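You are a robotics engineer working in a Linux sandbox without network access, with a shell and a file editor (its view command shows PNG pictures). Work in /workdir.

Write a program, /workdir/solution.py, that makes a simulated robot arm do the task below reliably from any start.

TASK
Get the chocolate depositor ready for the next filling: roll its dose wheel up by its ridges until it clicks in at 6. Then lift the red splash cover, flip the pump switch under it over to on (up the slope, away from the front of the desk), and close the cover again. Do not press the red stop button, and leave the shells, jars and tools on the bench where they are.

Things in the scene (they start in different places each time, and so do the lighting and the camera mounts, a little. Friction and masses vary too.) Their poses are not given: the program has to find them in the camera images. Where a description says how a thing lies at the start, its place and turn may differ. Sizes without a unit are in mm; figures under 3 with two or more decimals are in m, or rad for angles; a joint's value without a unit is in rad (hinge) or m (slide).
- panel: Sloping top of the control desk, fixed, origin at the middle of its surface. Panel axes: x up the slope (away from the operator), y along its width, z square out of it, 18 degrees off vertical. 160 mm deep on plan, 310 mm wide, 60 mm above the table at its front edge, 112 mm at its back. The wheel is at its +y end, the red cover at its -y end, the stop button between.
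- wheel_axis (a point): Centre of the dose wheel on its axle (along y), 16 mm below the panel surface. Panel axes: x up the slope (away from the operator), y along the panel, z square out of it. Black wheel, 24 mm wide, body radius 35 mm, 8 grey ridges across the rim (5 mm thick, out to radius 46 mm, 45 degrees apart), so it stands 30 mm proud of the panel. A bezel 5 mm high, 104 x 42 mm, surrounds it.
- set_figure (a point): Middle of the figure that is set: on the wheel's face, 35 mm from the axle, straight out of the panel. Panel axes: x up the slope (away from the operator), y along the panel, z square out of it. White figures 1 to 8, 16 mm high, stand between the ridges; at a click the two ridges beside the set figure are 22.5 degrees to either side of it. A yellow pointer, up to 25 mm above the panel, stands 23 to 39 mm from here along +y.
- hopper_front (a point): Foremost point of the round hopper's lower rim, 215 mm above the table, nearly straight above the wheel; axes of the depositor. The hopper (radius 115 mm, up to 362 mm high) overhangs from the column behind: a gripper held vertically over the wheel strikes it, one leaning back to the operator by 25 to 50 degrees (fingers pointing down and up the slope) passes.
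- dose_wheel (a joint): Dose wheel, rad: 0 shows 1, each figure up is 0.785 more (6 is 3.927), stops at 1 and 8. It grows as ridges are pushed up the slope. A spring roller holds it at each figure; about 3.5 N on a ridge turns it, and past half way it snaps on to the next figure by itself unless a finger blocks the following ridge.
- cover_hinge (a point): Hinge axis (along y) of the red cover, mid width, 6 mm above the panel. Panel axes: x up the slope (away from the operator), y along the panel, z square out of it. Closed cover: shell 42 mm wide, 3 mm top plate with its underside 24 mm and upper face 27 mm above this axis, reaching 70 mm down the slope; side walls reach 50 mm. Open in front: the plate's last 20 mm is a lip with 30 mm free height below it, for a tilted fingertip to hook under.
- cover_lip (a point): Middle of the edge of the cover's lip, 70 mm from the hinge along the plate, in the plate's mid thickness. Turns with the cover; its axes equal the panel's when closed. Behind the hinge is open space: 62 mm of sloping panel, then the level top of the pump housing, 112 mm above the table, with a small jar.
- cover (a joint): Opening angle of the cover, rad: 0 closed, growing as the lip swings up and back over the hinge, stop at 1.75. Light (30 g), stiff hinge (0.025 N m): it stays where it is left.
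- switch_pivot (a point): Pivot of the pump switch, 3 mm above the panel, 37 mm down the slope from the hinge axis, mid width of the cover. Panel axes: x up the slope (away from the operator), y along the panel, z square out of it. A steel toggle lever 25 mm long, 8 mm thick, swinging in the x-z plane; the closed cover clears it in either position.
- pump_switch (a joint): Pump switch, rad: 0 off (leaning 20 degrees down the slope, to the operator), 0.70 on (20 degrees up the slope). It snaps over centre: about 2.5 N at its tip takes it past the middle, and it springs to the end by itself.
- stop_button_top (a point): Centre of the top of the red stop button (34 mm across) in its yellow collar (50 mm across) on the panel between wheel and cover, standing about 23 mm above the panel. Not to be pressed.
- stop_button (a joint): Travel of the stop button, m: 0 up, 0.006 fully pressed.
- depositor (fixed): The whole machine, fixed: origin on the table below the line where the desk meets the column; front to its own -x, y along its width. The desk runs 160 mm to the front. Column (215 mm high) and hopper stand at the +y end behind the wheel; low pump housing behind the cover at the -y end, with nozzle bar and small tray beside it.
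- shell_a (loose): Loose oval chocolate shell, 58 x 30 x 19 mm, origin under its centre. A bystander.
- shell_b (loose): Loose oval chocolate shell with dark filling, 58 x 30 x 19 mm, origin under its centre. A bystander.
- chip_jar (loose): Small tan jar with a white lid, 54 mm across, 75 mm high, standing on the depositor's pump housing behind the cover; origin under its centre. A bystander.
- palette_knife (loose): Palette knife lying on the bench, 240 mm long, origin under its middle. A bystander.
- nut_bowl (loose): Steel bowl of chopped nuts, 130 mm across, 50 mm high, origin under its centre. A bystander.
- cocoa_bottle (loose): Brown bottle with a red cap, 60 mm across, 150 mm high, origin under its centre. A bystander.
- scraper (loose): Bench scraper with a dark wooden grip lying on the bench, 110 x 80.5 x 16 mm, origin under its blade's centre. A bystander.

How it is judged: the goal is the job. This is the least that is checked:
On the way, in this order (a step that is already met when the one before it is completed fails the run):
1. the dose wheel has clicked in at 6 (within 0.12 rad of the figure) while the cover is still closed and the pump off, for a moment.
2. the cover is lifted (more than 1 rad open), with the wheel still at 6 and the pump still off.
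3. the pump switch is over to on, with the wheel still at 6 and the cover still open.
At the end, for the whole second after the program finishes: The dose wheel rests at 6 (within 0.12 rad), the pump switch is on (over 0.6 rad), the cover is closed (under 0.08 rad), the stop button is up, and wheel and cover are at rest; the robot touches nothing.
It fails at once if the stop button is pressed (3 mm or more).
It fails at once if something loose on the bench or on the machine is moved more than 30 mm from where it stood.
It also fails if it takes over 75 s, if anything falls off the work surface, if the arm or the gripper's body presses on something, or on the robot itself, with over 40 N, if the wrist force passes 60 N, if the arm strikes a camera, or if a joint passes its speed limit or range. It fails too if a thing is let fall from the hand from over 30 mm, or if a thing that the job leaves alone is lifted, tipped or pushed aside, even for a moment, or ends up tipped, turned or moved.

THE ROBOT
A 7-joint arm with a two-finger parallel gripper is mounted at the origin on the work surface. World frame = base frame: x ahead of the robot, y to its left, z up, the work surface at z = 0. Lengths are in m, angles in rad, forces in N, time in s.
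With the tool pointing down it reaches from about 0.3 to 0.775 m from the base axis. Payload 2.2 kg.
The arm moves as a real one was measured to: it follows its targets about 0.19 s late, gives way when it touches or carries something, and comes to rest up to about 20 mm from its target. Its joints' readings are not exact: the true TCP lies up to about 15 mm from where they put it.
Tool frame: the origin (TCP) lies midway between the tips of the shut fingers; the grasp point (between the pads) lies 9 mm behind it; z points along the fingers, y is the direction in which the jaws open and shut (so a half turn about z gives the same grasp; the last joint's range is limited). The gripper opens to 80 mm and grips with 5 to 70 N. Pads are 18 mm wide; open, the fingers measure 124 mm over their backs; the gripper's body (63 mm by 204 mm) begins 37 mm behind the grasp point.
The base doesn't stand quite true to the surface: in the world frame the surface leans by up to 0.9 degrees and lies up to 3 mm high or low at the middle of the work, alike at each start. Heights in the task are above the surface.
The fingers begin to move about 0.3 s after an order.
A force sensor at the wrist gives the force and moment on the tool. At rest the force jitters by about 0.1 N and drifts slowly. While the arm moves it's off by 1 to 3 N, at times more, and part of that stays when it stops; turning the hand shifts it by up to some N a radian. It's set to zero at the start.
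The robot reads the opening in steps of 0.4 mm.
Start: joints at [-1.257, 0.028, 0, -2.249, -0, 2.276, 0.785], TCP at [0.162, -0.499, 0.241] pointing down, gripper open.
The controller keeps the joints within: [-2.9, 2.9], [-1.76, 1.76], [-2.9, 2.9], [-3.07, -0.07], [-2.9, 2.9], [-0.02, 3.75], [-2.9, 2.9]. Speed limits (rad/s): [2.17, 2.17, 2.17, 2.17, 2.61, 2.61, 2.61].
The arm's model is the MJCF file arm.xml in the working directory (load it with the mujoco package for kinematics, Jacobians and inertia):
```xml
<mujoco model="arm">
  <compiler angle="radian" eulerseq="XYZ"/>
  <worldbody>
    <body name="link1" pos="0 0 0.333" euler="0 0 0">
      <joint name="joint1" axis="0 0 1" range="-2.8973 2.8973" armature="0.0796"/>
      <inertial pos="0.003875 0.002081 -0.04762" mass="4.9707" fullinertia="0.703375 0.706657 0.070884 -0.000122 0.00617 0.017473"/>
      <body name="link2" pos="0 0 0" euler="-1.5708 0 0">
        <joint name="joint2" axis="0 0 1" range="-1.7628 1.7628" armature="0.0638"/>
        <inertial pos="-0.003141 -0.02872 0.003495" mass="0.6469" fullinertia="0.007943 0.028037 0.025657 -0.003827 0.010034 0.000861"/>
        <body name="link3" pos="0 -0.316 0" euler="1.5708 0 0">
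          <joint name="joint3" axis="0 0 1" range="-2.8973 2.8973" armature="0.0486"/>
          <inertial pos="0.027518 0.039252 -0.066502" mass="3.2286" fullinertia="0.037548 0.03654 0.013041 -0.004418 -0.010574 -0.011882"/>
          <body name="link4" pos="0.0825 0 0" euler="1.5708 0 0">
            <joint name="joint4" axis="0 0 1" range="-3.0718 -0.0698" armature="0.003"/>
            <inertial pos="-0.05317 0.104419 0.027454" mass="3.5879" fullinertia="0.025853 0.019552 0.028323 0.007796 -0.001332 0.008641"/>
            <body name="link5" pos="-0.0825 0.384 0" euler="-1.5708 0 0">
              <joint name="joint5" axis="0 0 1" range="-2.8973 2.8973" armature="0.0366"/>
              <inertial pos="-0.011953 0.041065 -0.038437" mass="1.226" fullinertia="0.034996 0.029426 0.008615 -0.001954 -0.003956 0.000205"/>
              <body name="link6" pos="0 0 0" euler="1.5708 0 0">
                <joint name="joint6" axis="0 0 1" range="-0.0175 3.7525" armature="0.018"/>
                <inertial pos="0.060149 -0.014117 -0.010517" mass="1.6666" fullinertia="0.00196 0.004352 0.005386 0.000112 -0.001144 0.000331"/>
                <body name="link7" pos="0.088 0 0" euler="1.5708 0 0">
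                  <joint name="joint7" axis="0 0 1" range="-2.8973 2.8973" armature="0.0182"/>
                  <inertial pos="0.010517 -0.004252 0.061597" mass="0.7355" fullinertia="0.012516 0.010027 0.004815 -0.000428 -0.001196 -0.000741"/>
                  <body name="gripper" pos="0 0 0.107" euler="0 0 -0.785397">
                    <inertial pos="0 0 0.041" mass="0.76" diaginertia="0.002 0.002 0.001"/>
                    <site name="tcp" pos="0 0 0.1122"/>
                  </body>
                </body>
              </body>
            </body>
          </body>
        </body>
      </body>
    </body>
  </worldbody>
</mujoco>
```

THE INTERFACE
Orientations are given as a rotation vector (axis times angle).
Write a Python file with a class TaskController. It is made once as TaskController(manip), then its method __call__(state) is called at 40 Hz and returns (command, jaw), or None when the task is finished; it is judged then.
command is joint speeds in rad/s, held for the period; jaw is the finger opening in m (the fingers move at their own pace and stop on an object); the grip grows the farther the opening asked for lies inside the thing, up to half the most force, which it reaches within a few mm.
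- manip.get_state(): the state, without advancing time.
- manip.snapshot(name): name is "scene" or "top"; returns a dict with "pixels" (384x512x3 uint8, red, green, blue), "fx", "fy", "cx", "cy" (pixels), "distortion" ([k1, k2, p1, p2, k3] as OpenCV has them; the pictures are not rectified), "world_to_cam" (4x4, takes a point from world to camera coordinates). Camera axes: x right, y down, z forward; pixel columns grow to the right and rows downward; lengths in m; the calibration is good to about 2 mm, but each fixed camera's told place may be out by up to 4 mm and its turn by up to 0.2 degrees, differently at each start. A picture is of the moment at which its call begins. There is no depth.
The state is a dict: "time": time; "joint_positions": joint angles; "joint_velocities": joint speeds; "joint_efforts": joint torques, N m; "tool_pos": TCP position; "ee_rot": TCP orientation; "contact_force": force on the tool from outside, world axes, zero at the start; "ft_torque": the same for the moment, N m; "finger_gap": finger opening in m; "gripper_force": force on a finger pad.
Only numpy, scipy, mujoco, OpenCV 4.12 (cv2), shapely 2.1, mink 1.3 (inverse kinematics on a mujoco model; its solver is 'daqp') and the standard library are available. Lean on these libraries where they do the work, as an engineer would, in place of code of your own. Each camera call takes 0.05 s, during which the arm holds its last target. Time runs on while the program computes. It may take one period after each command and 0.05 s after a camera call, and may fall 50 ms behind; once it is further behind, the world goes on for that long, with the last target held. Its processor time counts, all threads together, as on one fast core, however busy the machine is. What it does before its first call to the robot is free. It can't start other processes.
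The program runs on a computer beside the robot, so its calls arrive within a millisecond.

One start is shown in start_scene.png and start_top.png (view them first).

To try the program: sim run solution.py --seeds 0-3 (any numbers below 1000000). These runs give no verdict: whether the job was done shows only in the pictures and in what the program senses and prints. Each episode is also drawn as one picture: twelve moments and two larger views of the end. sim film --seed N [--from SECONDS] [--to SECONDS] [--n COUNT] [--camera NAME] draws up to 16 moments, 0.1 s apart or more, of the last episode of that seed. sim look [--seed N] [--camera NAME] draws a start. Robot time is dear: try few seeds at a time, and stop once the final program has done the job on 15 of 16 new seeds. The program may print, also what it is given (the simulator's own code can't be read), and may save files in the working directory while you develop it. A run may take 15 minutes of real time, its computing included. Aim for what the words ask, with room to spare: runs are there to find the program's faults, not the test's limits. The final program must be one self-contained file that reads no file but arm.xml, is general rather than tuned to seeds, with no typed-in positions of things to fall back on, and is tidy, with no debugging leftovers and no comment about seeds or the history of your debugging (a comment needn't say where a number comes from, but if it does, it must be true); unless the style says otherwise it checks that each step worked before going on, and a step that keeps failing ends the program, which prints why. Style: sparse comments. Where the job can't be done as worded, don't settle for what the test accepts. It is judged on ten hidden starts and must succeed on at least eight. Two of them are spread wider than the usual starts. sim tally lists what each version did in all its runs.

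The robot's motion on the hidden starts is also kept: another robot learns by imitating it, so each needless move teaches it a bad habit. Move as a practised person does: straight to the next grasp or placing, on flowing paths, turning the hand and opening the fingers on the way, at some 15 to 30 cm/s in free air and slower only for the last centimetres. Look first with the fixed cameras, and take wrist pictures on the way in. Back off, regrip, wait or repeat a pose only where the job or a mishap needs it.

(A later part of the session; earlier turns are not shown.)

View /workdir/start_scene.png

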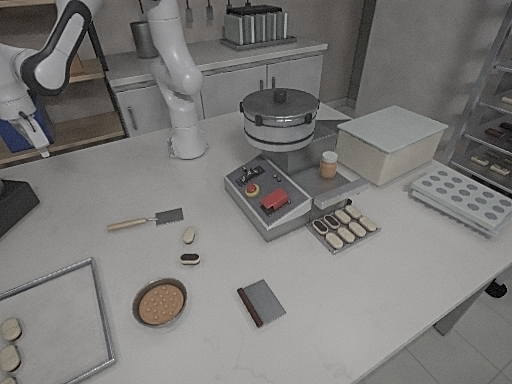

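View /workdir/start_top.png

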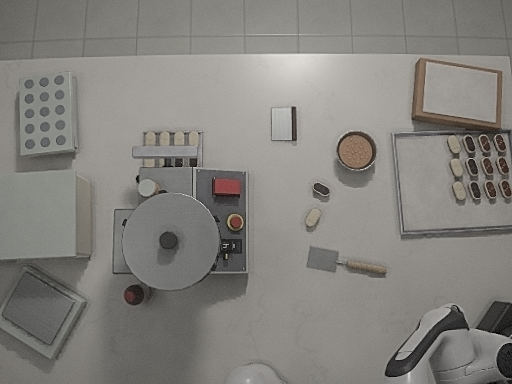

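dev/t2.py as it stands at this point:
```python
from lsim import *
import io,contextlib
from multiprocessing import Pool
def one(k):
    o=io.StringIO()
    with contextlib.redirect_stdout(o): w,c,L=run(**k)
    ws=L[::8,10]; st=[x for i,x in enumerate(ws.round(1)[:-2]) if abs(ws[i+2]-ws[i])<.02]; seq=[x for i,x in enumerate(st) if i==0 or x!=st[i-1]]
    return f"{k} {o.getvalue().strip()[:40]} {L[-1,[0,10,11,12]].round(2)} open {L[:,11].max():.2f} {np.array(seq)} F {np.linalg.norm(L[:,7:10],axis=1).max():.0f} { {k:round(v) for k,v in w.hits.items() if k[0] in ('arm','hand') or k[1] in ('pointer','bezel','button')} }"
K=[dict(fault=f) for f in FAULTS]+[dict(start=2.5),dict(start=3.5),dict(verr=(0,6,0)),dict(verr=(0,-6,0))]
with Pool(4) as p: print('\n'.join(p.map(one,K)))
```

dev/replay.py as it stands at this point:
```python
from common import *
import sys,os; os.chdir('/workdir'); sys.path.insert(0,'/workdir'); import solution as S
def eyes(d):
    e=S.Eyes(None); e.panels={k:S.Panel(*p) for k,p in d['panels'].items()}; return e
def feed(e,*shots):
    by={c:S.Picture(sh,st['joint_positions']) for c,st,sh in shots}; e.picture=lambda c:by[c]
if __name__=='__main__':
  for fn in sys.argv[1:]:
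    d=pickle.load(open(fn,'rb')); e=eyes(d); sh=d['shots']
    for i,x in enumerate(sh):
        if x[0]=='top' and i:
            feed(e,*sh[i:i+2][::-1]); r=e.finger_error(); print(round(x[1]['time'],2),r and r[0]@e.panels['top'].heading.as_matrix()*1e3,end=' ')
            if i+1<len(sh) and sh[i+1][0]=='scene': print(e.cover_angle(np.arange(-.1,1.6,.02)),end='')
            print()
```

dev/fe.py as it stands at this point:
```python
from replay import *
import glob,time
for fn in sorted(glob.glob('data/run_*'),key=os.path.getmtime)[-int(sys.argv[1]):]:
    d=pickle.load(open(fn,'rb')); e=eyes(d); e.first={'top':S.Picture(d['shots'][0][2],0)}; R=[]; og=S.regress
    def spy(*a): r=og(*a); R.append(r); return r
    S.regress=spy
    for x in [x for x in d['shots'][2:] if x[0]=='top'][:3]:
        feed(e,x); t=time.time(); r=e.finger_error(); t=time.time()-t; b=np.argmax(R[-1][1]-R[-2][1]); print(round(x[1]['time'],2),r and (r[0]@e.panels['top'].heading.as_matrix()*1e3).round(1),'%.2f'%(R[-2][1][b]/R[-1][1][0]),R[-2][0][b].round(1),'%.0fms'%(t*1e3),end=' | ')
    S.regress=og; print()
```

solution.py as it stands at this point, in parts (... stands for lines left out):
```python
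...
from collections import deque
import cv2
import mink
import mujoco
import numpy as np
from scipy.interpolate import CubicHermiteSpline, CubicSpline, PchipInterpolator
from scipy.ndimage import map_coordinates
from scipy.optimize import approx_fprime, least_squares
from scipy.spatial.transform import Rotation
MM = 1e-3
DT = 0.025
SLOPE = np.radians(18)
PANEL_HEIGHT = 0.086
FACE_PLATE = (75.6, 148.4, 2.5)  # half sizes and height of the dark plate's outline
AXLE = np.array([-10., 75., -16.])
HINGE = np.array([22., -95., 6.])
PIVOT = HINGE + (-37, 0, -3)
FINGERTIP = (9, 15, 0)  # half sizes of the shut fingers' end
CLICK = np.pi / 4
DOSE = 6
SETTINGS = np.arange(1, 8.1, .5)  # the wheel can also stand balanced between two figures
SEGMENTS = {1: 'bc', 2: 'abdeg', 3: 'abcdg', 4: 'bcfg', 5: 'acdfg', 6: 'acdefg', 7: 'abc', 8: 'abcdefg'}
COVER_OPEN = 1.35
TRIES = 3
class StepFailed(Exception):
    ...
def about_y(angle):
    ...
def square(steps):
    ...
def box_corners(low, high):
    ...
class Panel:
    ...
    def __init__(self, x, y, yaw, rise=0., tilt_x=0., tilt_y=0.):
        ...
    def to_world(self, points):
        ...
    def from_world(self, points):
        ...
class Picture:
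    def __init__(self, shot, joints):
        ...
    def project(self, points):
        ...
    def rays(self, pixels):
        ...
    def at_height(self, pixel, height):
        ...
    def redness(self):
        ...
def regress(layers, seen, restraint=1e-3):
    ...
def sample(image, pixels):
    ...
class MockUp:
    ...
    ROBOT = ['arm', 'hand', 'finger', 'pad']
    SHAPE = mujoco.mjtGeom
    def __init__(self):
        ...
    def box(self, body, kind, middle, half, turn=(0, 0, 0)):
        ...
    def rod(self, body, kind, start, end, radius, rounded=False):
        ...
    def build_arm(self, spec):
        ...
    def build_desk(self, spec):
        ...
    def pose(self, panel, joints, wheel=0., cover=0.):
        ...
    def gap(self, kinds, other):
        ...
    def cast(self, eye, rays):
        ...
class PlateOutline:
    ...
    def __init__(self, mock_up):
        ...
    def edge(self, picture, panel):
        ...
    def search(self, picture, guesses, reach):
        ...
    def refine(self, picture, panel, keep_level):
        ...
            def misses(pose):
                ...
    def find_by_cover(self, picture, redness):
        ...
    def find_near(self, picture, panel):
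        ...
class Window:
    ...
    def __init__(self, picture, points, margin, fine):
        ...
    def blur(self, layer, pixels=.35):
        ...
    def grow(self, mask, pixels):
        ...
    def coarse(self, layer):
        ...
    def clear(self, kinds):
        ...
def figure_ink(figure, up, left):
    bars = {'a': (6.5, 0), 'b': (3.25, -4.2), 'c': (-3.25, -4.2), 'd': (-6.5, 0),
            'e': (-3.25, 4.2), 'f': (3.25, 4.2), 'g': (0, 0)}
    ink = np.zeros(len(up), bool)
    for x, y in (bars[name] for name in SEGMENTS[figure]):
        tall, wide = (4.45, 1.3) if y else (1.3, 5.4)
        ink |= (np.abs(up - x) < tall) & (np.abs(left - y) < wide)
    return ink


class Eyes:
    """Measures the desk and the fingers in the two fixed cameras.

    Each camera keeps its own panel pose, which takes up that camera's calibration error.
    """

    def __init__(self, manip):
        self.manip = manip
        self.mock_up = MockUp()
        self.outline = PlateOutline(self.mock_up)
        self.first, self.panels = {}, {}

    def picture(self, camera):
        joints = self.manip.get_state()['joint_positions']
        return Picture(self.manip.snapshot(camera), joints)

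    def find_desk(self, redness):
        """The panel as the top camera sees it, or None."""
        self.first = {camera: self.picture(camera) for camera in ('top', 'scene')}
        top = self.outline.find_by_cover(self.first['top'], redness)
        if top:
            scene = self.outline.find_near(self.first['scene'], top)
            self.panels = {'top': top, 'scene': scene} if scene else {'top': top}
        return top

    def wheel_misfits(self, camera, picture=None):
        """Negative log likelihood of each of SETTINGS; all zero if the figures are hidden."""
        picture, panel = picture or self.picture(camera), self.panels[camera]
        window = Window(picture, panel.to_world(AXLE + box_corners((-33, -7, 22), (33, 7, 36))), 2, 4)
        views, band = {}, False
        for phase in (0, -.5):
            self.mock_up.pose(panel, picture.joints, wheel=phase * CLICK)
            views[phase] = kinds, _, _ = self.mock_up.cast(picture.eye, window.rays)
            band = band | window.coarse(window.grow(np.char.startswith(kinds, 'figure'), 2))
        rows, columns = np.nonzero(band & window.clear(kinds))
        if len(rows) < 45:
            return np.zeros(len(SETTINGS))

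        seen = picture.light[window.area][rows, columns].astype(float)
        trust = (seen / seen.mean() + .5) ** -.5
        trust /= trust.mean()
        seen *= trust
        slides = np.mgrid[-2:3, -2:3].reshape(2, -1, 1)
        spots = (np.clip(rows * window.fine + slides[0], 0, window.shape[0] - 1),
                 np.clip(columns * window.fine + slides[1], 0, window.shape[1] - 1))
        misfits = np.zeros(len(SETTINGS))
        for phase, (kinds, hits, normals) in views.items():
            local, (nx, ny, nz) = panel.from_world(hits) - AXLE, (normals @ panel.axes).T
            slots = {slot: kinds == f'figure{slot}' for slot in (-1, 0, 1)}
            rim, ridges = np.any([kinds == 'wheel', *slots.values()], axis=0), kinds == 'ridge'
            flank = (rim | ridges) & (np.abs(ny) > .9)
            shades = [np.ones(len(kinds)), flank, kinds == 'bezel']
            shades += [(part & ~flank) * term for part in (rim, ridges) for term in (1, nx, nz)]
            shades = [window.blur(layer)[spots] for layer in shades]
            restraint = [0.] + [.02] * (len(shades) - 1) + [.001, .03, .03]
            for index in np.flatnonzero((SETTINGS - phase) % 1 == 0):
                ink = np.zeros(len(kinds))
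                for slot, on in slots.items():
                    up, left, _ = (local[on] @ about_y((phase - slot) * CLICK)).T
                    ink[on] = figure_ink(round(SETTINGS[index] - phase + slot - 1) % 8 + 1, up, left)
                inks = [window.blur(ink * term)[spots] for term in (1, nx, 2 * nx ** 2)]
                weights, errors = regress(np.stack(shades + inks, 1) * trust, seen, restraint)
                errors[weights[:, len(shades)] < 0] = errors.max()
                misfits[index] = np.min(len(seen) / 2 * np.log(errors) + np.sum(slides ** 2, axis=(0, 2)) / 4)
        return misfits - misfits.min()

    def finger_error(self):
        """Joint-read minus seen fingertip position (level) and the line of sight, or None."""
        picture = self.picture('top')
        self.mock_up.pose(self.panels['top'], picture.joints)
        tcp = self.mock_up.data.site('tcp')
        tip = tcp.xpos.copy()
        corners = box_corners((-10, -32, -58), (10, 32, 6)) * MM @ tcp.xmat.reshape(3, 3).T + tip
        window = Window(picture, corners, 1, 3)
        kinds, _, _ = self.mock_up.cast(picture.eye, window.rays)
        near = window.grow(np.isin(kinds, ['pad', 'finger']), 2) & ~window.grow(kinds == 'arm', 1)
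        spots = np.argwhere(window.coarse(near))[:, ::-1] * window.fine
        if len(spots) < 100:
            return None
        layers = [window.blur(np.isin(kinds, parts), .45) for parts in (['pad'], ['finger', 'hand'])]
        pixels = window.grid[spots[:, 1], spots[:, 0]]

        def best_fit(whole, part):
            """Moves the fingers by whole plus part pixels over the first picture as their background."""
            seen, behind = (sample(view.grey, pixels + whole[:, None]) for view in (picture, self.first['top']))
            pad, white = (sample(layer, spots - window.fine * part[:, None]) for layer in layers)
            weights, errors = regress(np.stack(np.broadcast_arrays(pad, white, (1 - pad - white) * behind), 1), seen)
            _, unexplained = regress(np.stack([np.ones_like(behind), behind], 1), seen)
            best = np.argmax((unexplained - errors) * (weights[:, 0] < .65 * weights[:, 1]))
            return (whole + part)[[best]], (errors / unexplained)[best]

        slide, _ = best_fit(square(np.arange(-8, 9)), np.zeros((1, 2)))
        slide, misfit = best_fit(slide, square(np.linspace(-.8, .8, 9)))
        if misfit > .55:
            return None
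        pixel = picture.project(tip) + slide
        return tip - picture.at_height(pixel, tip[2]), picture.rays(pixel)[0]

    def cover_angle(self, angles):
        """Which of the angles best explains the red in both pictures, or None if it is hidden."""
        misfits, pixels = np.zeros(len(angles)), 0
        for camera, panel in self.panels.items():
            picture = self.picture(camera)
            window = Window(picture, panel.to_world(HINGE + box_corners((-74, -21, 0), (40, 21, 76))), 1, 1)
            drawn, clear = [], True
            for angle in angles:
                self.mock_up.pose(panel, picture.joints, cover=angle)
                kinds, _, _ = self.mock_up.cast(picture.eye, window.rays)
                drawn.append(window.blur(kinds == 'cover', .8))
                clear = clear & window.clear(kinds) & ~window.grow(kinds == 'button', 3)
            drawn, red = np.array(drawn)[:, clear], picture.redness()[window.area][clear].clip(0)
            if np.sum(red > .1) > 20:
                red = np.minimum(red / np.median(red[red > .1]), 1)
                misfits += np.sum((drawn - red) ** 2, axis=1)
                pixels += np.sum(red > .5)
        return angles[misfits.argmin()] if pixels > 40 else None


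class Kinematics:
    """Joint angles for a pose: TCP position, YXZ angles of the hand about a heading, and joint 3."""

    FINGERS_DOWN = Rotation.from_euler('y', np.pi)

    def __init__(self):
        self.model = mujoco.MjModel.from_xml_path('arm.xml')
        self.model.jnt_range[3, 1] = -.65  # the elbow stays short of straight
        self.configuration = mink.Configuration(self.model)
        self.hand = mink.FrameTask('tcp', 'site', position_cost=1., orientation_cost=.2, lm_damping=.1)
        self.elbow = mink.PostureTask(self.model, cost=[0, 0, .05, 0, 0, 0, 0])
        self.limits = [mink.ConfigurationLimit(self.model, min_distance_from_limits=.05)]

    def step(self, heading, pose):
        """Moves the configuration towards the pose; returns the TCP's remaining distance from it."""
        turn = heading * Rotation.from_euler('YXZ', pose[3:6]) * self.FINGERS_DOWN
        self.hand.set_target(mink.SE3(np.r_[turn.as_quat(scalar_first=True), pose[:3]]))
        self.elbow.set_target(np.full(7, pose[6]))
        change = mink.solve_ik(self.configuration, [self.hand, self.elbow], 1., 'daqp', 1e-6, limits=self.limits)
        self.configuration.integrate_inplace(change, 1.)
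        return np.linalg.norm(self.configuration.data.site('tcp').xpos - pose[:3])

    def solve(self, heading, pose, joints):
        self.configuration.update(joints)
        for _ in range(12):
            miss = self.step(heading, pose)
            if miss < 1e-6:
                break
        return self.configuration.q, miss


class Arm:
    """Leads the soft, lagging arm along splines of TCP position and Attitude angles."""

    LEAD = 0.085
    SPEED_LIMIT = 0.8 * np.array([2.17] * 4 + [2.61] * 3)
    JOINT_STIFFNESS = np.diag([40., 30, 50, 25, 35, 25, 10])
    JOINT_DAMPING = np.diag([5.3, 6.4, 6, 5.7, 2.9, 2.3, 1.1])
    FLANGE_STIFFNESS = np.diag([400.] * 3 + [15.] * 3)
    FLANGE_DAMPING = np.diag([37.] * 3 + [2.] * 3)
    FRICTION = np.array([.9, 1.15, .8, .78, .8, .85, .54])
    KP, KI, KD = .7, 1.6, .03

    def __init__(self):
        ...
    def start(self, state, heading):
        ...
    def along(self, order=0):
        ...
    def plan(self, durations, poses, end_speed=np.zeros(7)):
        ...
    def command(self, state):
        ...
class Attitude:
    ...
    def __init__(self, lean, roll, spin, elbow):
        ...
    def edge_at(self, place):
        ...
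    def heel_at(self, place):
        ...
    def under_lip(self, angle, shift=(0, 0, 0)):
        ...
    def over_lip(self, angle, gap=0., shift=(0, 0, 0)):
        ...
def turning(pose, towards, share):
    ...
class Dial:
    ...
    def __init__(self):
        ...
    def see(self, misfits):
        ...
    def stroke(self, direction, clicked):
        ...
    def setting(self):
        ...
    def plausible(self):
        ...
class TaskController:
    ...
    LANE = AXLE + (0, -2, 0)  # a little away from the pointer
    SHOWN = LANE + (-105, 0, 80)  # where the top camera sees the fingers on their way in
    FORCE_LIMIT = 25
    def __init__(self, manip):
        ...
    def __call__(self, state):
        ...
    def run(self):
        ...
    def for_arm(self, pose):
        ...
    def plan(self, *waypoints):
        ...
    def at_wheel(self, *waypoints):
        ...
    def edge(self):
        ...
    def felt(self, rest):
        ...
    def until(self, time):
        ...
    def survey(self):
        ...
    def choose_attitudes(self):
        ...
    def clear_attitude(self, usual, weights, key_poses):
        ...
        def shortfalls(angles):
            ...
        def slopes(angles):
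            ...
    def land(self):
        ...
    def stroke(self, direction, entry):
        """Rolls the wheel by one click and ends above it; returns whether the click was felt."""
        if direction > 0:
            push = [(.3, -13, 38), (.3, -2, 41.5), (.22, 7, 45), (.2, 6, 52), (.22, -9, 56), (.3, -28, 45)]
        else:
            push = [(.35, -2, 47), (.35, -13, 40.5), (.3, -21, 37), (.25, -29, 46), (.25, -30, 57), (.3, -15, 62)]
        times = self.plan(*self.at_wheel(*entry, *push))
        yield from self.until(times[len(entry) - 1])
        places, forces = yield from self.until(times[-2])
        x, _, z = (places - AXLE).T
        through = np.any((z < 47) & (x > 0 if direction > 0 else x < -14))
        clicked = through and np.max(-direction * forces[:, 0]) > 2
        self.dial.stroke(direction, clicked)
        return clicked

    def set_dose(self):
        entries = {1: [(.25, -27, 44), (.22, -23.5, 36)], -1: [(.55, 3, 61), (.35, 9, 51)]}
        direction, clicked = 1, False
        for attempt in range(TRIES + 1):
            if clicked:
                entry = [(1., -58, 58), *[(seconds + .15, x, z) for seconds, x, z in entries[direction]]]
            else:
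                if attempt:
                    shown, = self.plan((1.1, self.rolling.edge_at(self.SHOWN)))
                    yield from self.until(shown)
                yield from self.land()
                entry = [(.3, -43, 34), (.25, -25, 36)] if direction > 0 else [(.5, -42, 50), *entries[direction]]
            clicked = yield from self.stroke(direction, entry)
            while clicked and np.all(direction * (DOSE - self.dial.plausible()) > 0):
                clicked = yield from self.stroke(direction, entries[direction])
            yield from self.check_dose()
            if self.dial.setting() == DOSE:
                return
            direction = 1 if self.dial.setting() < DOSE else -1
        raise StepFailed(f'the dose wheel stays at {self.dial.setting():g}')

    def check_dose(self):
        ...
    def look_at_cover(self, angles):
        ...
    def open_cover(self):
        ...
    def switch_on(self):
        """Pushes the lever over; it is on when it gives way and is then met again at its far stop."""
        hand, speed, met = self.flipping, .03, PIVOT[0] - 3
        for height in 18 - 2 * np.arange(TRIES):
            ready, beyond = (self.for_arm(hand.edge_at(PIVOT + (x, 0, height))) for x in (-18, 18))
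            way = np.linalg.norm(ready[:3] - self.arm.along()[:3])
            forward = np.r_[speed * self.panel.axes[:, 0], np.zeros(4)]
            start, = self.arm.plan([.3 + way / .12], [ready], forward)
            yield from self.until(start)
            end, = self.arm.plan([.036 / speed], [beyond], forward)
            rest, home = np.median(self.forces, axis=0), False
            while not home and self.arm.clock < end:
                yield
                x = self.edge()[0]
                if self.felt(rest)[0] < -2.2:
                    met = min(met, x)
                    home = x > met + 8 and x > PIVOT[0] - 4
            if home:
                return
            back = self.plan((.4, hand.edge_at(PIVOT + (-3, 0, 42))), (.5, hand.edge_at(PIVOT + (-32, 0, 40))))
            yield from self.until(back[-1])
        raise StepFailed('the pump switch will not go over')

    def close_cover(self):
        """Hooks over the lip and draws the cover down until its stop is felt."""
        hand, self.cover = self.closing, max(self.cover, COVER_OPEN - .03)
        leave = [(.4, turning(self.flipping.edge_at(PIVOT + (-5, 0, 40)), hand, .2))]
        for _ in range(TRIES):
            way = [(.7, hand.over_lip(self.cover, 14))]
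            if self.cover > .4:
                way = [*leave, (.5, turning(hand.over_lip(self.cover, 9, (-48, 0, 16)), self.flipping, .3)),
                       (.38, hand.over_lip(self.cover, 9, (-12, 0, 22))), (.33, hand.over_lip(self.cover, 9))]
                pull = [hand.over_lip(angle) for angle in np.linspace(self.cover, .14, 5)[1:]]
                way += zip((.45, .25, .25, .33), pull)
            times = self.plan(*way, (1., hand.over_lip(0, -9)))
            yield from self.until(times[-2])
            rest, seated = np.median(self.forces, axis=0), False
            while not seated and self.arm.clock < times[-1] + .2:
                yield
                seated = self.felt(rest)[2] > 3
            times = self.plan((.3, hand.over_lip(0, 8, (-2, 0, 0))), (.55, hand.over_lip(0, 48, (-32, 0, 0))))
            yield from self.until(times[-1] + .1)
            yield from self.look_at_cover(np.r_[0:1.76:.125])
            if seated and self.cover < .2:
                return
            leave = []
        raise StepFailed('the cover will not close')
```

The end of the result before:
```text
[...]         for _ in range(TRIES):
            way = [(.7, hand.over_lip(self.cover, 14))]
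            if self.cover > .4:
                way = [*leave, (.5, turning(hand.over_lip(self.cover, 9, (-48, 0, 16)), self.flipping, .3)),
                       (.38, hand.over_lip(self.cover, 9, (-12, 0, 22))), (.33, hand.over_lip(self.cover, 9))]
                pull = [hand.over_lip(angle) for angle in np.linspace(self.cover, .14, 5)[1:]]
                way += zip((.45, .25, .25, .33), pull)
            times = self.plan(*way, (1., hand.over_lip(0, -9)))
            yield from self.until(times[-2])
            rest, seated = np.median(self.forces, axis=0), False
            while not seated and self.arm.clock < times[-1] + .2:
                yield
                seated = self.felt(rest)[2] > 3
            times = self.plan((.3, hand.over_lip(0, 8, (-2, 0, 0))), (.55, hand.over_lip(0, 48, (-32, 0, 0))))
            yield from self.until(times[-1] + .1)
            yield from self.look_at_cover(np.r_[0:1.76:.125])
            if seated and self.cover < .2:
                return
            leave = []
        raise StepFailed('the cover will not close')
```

```bash
cd /workdir; python - <<'E'
s=open('solution.py').read()
s=s.replace("[(.3, -43, 34), (.25, -25, 36)]","[(.3, -43, 33), (.25, -25, 35)]")
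s=s.replace("""        yield from self.until(times[len(entry) - 1])
        places""","""        yield from self.until(times[len(entry) - 1])
        balanced = self.dial.setting() % 1 > 0  # from there the wheel gives way at a touch
        places""").replace("clicked = through and np.max(-direction * forces[:, 0]) > 2","clicked = balanced or through and np.max(-direction * forces[:, 0]) > 2")
s=s.replace("hand, speed, met = self.flipping, .03, PIVOT[0] - 3","hand, speed, resisted = self.flipping, .03, []").replace("""                    met = min(met, x)
                    home = x > met + 8 and x > PIVOT[0] - 4
""","""                    resisted.append(x)
                    home = len(resisted) > 6 and x > np.clip(np.percentile(resisted, 30) + 8, *PIVOT[0] + [-3, 5])
""").replace("np.clip(np.percentile(resisted, 30) + 8, *PIVOT[0] + [-3, 5])","np.clip(np.percentile(resisted, 30) + 8, -3, 5)").replace("""                x = self.edge()[0]
                if self.felt""","""                x = self.edge()[0] - PIVOT[0]
                if self.felt""")
s=s.replace("self.felt(rest)[2] > 3\n","self.felt(rest)[2] > 3.5\n")
s=s.replace("    JOINT_STIFFNESS = np","    # The servo's springs and the joints' friction, fitted to the arm's joint torques.\n    JOINT_STIFFNESS = np").replace("    KP, KI, KD = .7, 1.6, .03\n","").replace("    SPEED_LIMIT = 0.8","    KP, KI, KD = .7, 1.6, .03\n    SPEED_LIMIT = 0.8")
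s=s.replace("way = [(.7, hand.over","route = [(.7, hand.over").replace("                way = [*leave,","                route = [*leave,").replace("                       (.38, hand.over_lip","                         (.38, hand.over_lip").replace("way += zip","route += zip").replace("self.plan(*way,","self.plan(*route,")
open('solution.py','w').write(s)
E
sed -n 222,470p solution.py; awk 'length>120' solution.py; cd dev; python t2.py; python - <<'E'
from replay import *
import glob
from scipy.ndimage import median_filter
for fn in sorted(glob.glob('data/run_*')):
    d=pickle.load(open(fn,'rb')); g=lambda k:np.array([l[k] for l in d['log']]); E=g('edge'); F=median_filter(g('contact_force')@S.Panel(*d['panels']['top']).axes[:,0],3)
    i=np.flatnonzero((E[:,1]<-85)&(E[:,2]<24)&(E[:,0]>-35)&(np.arange(len(E))>np.argmax((E[:,2]>60)&(E[:,1]<-85))))
    r=np.median(F[i[0]-12:i[0]]); print((E[i,0]+15)[F[i]-r<-2.2].round().astype(int))
E
```

```text
            found.append((scores.max(), panel, slides[scores.argmax(), 0]))
        _, panel, slide = max(found, key=lambda item: item[0])
        origin = picture.at_height(picture.project(panel.origin) + slide, PANEL_HEIGHT)
        return Panel(*origin[:2], panel.pose[2])

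    def refine(self, picture, panel, keep_level):
        """The panel fitted to the edge, or None if too little of the edge agrees."""
        steps = np.linspace(-1.3, 1.3, 27)
        for _ in range(2):
            points, pixels, normals = self.edge(picture, panel)
            inner, outer = (sample(picture.light, pixels[:, None] + (steps[:, None] + d) * normals[:, None])
                            for d in (-.5, .5))
            rise = outer - inner
            weights = np.maximum(rise - .7 * rise.max(1, keepdims=True), 0) + 1e-6
            found = pixels + normals * (weights @ steps / weights.sum(1))[:, None]

            def misses(pose):
                drawn = picture.project(Panel(*pose).to_world(points))
                return np.r_[np.sum((drawn - found) * normals, axis=1), pose[3:] * keep_level]

            fit = least_squares(misses, panel.pose, loss='soft_l1', f_scale=.2, x_scale='jac', ftol=1e-3)
            panel = Panel(*fit.x)
        agrees = (np.abs(fit.fun[:len(found)]) < .5) & (rise.max(1) > .04)
        return panel if agrees.mean() > .55 else None

    def find_by_cover(self, picture, redness):
        mask = cv2.morphologyEx((picture.redness() > redness).astype(np.uint8), cv2.MORPH_OPEN, np.ones((3, 3)))
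        middle = HINGE + (-30, 0, 25)
        height = Panel(0, 0, 0).to_world(middle)[2]
        guesses = []
        for contour in cv2.findContours(mask, cv2.RETR_EXTERNAL, cv2.CHAIN_APPROX_SIMPLE)[0]:
            corners = np.array([picture.at_height(c, height) for c in cv2.boxPoints(cv2.minAreaRect(contour))])
            short, long = sorted(np.diff(corners[:3], axis=0), key=np.linalg.norm)
            if .03 < np.linalg.norm(short) < .065 and .055 < np.linalg.norm(long) < .095:
                swings = np.radians(np.arange(-8, 9, 2))
                for yaw in np.arctan2(long[1], long[0]) % np.pi + np.r_[swings, swings - np.pi]:
                    origin = corners.mean(0) - Panel(0, 0, yaw).to_world(middle)
                    guesses.append(Panel(*origin[:2], yaw))
        return self.refine(picture, self.search(picture, guesses, 2.25), 5000) if guesses else None

    def find_near(self, picture, panel):
        return self.refine(picture, self.search(picture, [panel], 6), 30)


class Window:
    """The part of a picture around some world points, with `fine` rays to a pixel's side."""

    def __init__(self, picture, points, margin, fine):
        pixels = picture.project(points)
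        low = np.maximum(np.floor(pixels.min(0)).astype(int) - margin, 0)
        high = np.minimum(np.ceil(pixels.max(0)).astype(int) + margin + 1, picture.grey.shape[::-1])
        self.area = np.s_[low[1]:high[1], low[0]:high[0]]
        self.fine = fine
        self.grid = np.stack(np.meshgrid(*(a + np.arange((b - a) * fine) / fine for a, b in zip(low, high))), -1)
        self.shape = self.grid.shape[:2]
        self.rays = picture.rays(self.grid)

    def blur(self, layer, pixels=.35):
        return cv2.GaussianBlur(layer.reshape(self.shape).astype(np.float32), (0, 0), pixels * self.fine)

    def grow(self, mask, pixels):
        size = 2 * round(pixels * self.fine) + 1
        disc = cv2.getStructuringElement(cv2.MORPH_ELLIPSE, (size, size))
        return cv2.dilate(mask.reshape(self.shape).astype(np.uint8), disc) > 0

    def coarse(self, layer):
        return layer[::self.fine, ::self.fine]

    def clear(self, kinds):
        """Pixels that neither the robot nor the hopper may cover."""
        return ~self.coarse(self.grow(np.isin(kinds, MockUp.ROBOT), 3) | self.grow(kinds == 'hopper', .5))


def figure_ink(figure, up, left):
    bars = {'a': (6.5, 0), 'b': (3.25, -4.2), 'c': (-3.25, -4.2), 'd': (-6.5, 0),
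            'e': (-3.25, 4.2), 'f': (3.25, 4.2), 'g': (0, 0)}
    ink = np.zeros(len(up), bool)
    for x, y in (bars[name] for name in SEGMENTS[figure]):
        tall, wide = (4.45, 1.3) if y else (1.3, 5.4)
        ink |= (np.abs(up - x) < tall) & (np.abs(left - y) < wide)
    return ink


class Eyes:
    """Measures the desk and the fingers in the two fixed cameras.

    Each camera keeps its own panel pose, which takes up that camera's calibration error.
    """

    def __init__(self, manip):
        self.manip = manip
        self.mock_up = MockUp()
        self.outline = PlateOutline(self.mock_up)
        self.first, self.panels = {}, {}

    def picture(self, camera):
        joints = self.manip.get_state()['joint_positions']
        return Picture(self.manip.snapshot(camera), joints)

    def find_desk(self, redness):
        """The panel as the top camera sees it, or None."""
        self.first = {camera: self.picture(camera) for camera in ('top', 'scene')}
        top = self.outline.find_by_cover(self.first['top'], redness)
        if top:
            scene = self.outline.find_near(self.first['scene'], top)
            self.panels = {'top': top, 'scene': scene} if scene else {'top': top}
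        return top

    def wheel_misfits(self, camera, picture=None):
        """Negative log likelihood of each of SETTINGS; all zero if the figures are hidden."""
        picture, panel = picture or self.picture(camera), self.panels[camera]
        window = Window(picture, panel.to_world(AXLE + box_corners((-33, -7, 22), (33, 7, 36))), 2, 4)
        views, band = {}, False
        for phase in (0, -.5):
            self.mock_up.pose(panel, picture.joints, wheel=phase * CLICK)
            views[phase] = kinds, _, _ = self.mock_up.cast(picture.eye, window.rays)
            band = band | window.coarse(window.grow(np.char.startswith(kinds, 'figure'), 2))
        rows, columns = np.nonzero(band & window.clear(kinds))
        if len(rows) < 45:
            return np.zeros(len(SETTINGS))

        seen = picture.light[window.area][rows, columns].astype(float)
        trust = (seen / seen.mean() + .5) ** -.5
        trust /= trust.mean()
        seen *= trust
        slides = np.mgrid[-2:3, -2:3].reshape(2, -1, 1)
        spots = (np.clip(rows * window.fine + slides[0], 0, window.shape[0] - 1),
                 np.clip(columns * window.fine + slides[1], 0, window.shape[1] - 1))
        misfits = np.zeros(len(SETTINGS))
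        for phase, (kinds, hits, normals) in views.items():
            local, (nx, ny, nz) = panel.from_world(hits) - AXLE, (normals @ panel.axes).T
            slots = {slot: kinds == f'figure{slot}' for slot in (-1, 0, 1)}
            rim, ridges = np.any([kinds == 'wheel', *slots.values()], axis=0), kinds == 'ridge'
            flank = (rim | ridges) & (np.abs(ny) > .9)
            shades = [np.ones(len(kinds)), flank, kinds == 'bezel']
            shades += [(part & ~flank) * term for part in (rim, ridges) for term in (1, nx, nz)]
            shades = [window.blur(layer)[spots] for layer in shades]
            restraint = [0.] + [.02] * (len(shades) - 1) + [.001, .03, .03]
            for index in np.flatnonzero((SETTINGS - phase) % 1 == 0):
                ink = np.zeros(len(kinds))
                for slot, on in slots.items():
                    up, left, _ = (local[on] @ about_y((phase - slot) * CLICK)).T
                    ink[on] = figure_ink(round(SETTINGS[index] - phase + slot - 1) % 8 + 1, up, left)
                inks = [window.blur(ink * term)[spots] for term in (1, nx, 2 * nx ** 2)]
                weights, errors = regress(np.stack(shades + inks, 1) * trust, seen, restraint)
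                errors[weights[:, len(shades)] < 0] = errors.max()
                misfits[index] = np.min(len(seen) / 2 * np.log(errors) + np.sum(slides ** 2, axis=(0, 2)) / 4)
        return misfits - misfits.min()

    def finger_error(self):
        """Joint-read minus seen fingertip position (level) and the line of sight, or None."""
        picture = self.picture('top')
        self.mock_up.pose(self.panels['top'], picture.joints)
        tcp = self.mock_up.data.site('tcp')
        tip = tcp.xpos.copy()
        corners = box_corners((-10, -32, -58), (10, 32, 6)) * MM @ tcp.xmat.reshape(3, 3).T + tip
        window = Window(picture, corners, 1, 3)
        kinds, _, _ = self.mock_up.cast(picture.eye, window.rays)
        near = window.grow(np.isin(kinds, ['pad', 'finger']), 2) & ~window.grow(kinds == 'arm', 1)
        spots = np.argwhere(window.coarse(near))[:, ::-1] * window.fine
        if len(spots) < 100:
            return None
        layers = [window.blur(np.isin(kinds, parts), .45) for parts in (['pad'], ['finger', 'hand'])]
        pixels = window.grid[spots[:, 1], spots[:, 0]]

        def best_fit(whole, part):
            """Moves the fingers by whole plus part pixels over the first picture as their background."""
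            seen, behind = (sample(view.grey, pixels + whole[:, None]) for view in (picture, self.first['top']))
            pad, white = (sample(layer, spots - window.fine * part[:, None]) for layer in layers)
            weights, errors = regress(np.stack(np.broadcast_arrays(pad, white, (1 - pad - white) * behind), 1), seen)
            _, unexplained = regress(np.stack([np.ones_like(behind), behind], 1), seen)
            best = np.argmax((unexplained - errors) * (weights[:, 0] < .65 * weights[:, 1]))
            return (whole + part)[[best]], (errors / unexplained)[best]

        slide, _ = best_fit(square(np.arange(-8, 9)), np.zeros((1, 2)))
        slide, misfit = best_fit(slide, square(np.linspace(-.8, .8, 9)))
        if misfit > .55:
            return None
        pixel = picture.project(tip) + slide
        return tip - picture.at_height(pixel, tip[2]), picture.rays(pixel)[0]

    def cover_angle(self, angles):
        """Which of the angles best explains the red in both pictures, or None if it is hidden."""
        misfits, pixels = np.zeros(len(angles)), 0
        for camera, panel in self.panels.items():
            picture = self.picture(camera)
            window = Window(picture, panel.to_world(HINGE + box_corners((-74, -21, 0), (40, 21, 76))), 1, 1)
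            drawn, clear = [], True
            for angle in angles:
                self.mock_up.pose(panel, picture.joints, cover=angle)
                kinds, _, _ = self.mock_up.cast(picture.eye, window.rays)
                drawn.append(window.blur(kinds == 'cover', .8))
                clear = clear & window.clear(kinds) & ~window.grow(kinds == 'button', 3)
            drawn, red = np.array(drawn)[:, clear], picture.redness()[window.area][clear].clip(0)
            if np.sum(red > .1) > 20:
                red = np.minimum(red / np.median(red[red > .1]), 1)
                misfits += np.sum((drawn - red) ** 2, axis=1)
                pixels += np.sum(red > .5)
        return angles[misfits.argmin()] if pixels > 40 else None


class Kinematics:
    """Joint angles for a pose: TCP position, YXZ angles of the hand about a heading, and joint 3."""

    FINGERS_DOWN = Rotation.from_euler('y', np.pi)

    def __init__(self):
        self.model = mujoco.MjModel.from_xml_path('arm.xml')
        self.model.jnt_range[3, 1] = -.65  # the elbow stays short of straight
        self.configuration = mink.Configuration(self.model)
        self.hand = mink.FrameTask('tcp', 'site', position_cost=1., orientation_cost=.2, lm_damping=.1)
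        self.elbow = mink.PostureTask(self.model, cost=[0, 0, .05, 0, 0, 0, 0])
        self.limits = [mink.ConfigurationLimit(self.model, min_distance_from_limits=.05)]

    def step(self, heading, pose):
        """Moves the configuration towards the pose; returns the TCP's remaining distance from it."""
        turn = heading * Rotation.from_euler('YXZ', pose[3:6]) * self.FINGERS_DOWN
        self.hand.set_target(mink.SE3(np.r_[turn.as_quat(scalar_first=True), pose[:3]]))
        self.elbow.set_target(np.full(7, pose[6]))
        change = mink.solve_ik(self.configuration, [self.hand, self.elbow], 1., 'daqp', 1e-6, limits=self.limits)
        self.configuration.integrate_inplace(change, 1.)
        return np.linalg.norm(self.configuration.data.site('tcp').xpos - pose[:3])

    def solve(self, heading, pose, joints):
        self.configuration.update(joints)
        for _ in range(12):
            miss = self.step(heading, pose)
            if miss < 1e-6:
                break
        return self.configuration.q, miss


class Arm:
    """Leads the soft, lagging arm along splines of TCP position and Attitude angles."""

    LEAD = 0.085
    KP, KI, KD = .7, 1.6, .03
    SPEED_LIMIT = 0.8 * np.array([2.17] * 4 + [2.61] * 3)
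    # The servo's springs and the joints' friction, fitted to the arm's joint torques.
    JOINT_STIFFNESS = np.diag([40., 30, 50, 25, 35, 25, 10])
    JOINT_DAMPING = np.diag([5.3, 6.4, 6, 5.7, 2.9, 2.3, 1.1])
    FLANGE_STIFFNESS = np.diag([400.] * 3 + [15.] * 3)
    FLANGE_DAMPING = np.diag([37.] * 3 + [2.] * 3)
    FRICTION = np.array([.9, 1.15, .8, .78, .8, .85, .54])

    def __init__(self):
        self.kinematics = Kinematics()
        self.model, self.reference = self.kinematics.model, self.kinematics.configuration

{'fault': 'drop0'} Done: dose at 6, pump on, cover closed. [22.55  6.01 -0.    0.7 ] open 1.38 [3. 4. 5. 6.] F 15 {}
{'fault': 'drop5'} Done: dose at 6, pump on, cover closed. [22.55  6.01 -0.    0.7 ] open 1.38 [3. 4. 5. 6.] F 15 {}
{'fault': 'swback'} Done: dose at 6, pump on, cover closed. [19.05  6.01 -0.    0.7 ] open 1.36 [3. 4. 5. 6.] F 15 {}
{'fault': 'ajar'} Done: dose at 6, pump on, cover closed. [21.43  6.01 -0.    0.7 ] open 1.36 [3. 4. 5. 6.] F 15 {}
{'fault': 'reopen'} Done: dose at 6, pump on, cover closed. [22.88  6.01  0.    0.7 ] open 1.36 [3. 4. 5. 6.] F 15 {}
{'fault': 'wide'} Done: dose at 6, pump on, cover closed. [19.03  6.01 -0.    0.7 ] open 1.75 [3. 4. 5. 6.] F 15 {}
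{'fault': 'slip'} Done: dose at 6, pump on, cover closed. [23.08  6.01 -0.    0.7 ] open 1.36 [3. 4. 5. 6. 5. 6.] F 15 {}
{'fault': 'over'} Done: dose at 6, pump on, cover closed. [23.78  5.99 -0.    0.7 ] open 1.36 [3. 4. 5. 6. 7. 6.] F 19 {}
{'fault': 'high'} Done: dose at 6, pump on, cover closed. [24.88  6.01 -0.    0.7 ] open 1.36 [3. 4. 5. 6.] F 15 {}
{'start': 2.5} Done: dose at 6, pump on, cover closed. [19.08  6.02 -0.    0.7 ] open 1.36 [2.5 4.  5.  6. ] F 16 {}
{'start': 3.5} Done: dose at 6, pump on, cover closed. [17.37  6.02 -0.    0.7 ] open 1.36 [3.5 5.  6. ] F 16 {}
{'verr': (0, 6, 0)} Done: dose at 6, pump on, cover closed. [18.75  6.   -0.    0.7 ] open 1.47 [3. 4. 5. 6.] F 18 {('pad', 'bezel'): 18, ('finger', 'bezel'): 18}
{'verr': (0, -6, 0)} Done: dose at 6, pump on, cover closed. [19.38  6.    0.    0.7 ] open 1.26 [3. 4. 5. 6.] F 21 {}
[-9 -9 -9 -9 -9 -9 -9 -8 -8 -8 -8 -8 -8 -7 -7 -6 -4 -3 -1  1  3  2  2  2  2  2  2  2]
[-9 -9 -9 -9 -9 -9 -8 -8 -8 -8 -8 -7 -7 -6 -5 -3  3  4  3  3  3  3  3  3  2  2  2]
[-6 -5 -5 -5 -5 -5 -5 -5 -5 -5 -5 -4 -4 -3 -2 -1  0  2  5  7  6  6  6  5  5  5]
[-8 -8 -8 -8 -8 -8 -8 -8 -8 -7 -7 -7 -6 -6 -5 -3  3  4  3  3  3  3  3  3  3  3]
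[-7 -7 -7 -7 -7 -7 -7 -7 -7 -7 -7 -6 -6 -5 -4 -2  4  4  4  4  4  4  3  3  3  3  3]
[-7 -6 -6 -6 -6 -6 -6 -6 -5 -5 -5 -5 -4 -4 -3 -3]
[-9 -9 -9 -9 -9 -9 -9 -8 -8 -8 -7 -7 -6 -5 -4 -3  3  4  4  3  3  3  3  3  3  3]
[-9 -9 -9 -9 -9 -9 -9 -9 -8 -8 -7 -6 -5 -4  4  4  4  3  3  3  3  3  3  3  3]
[-10 -10 -10 -10 -10 -10  -9  -9  -9  -9  -8  -7  -6  -5  -3   3   3   2   2   1]
```

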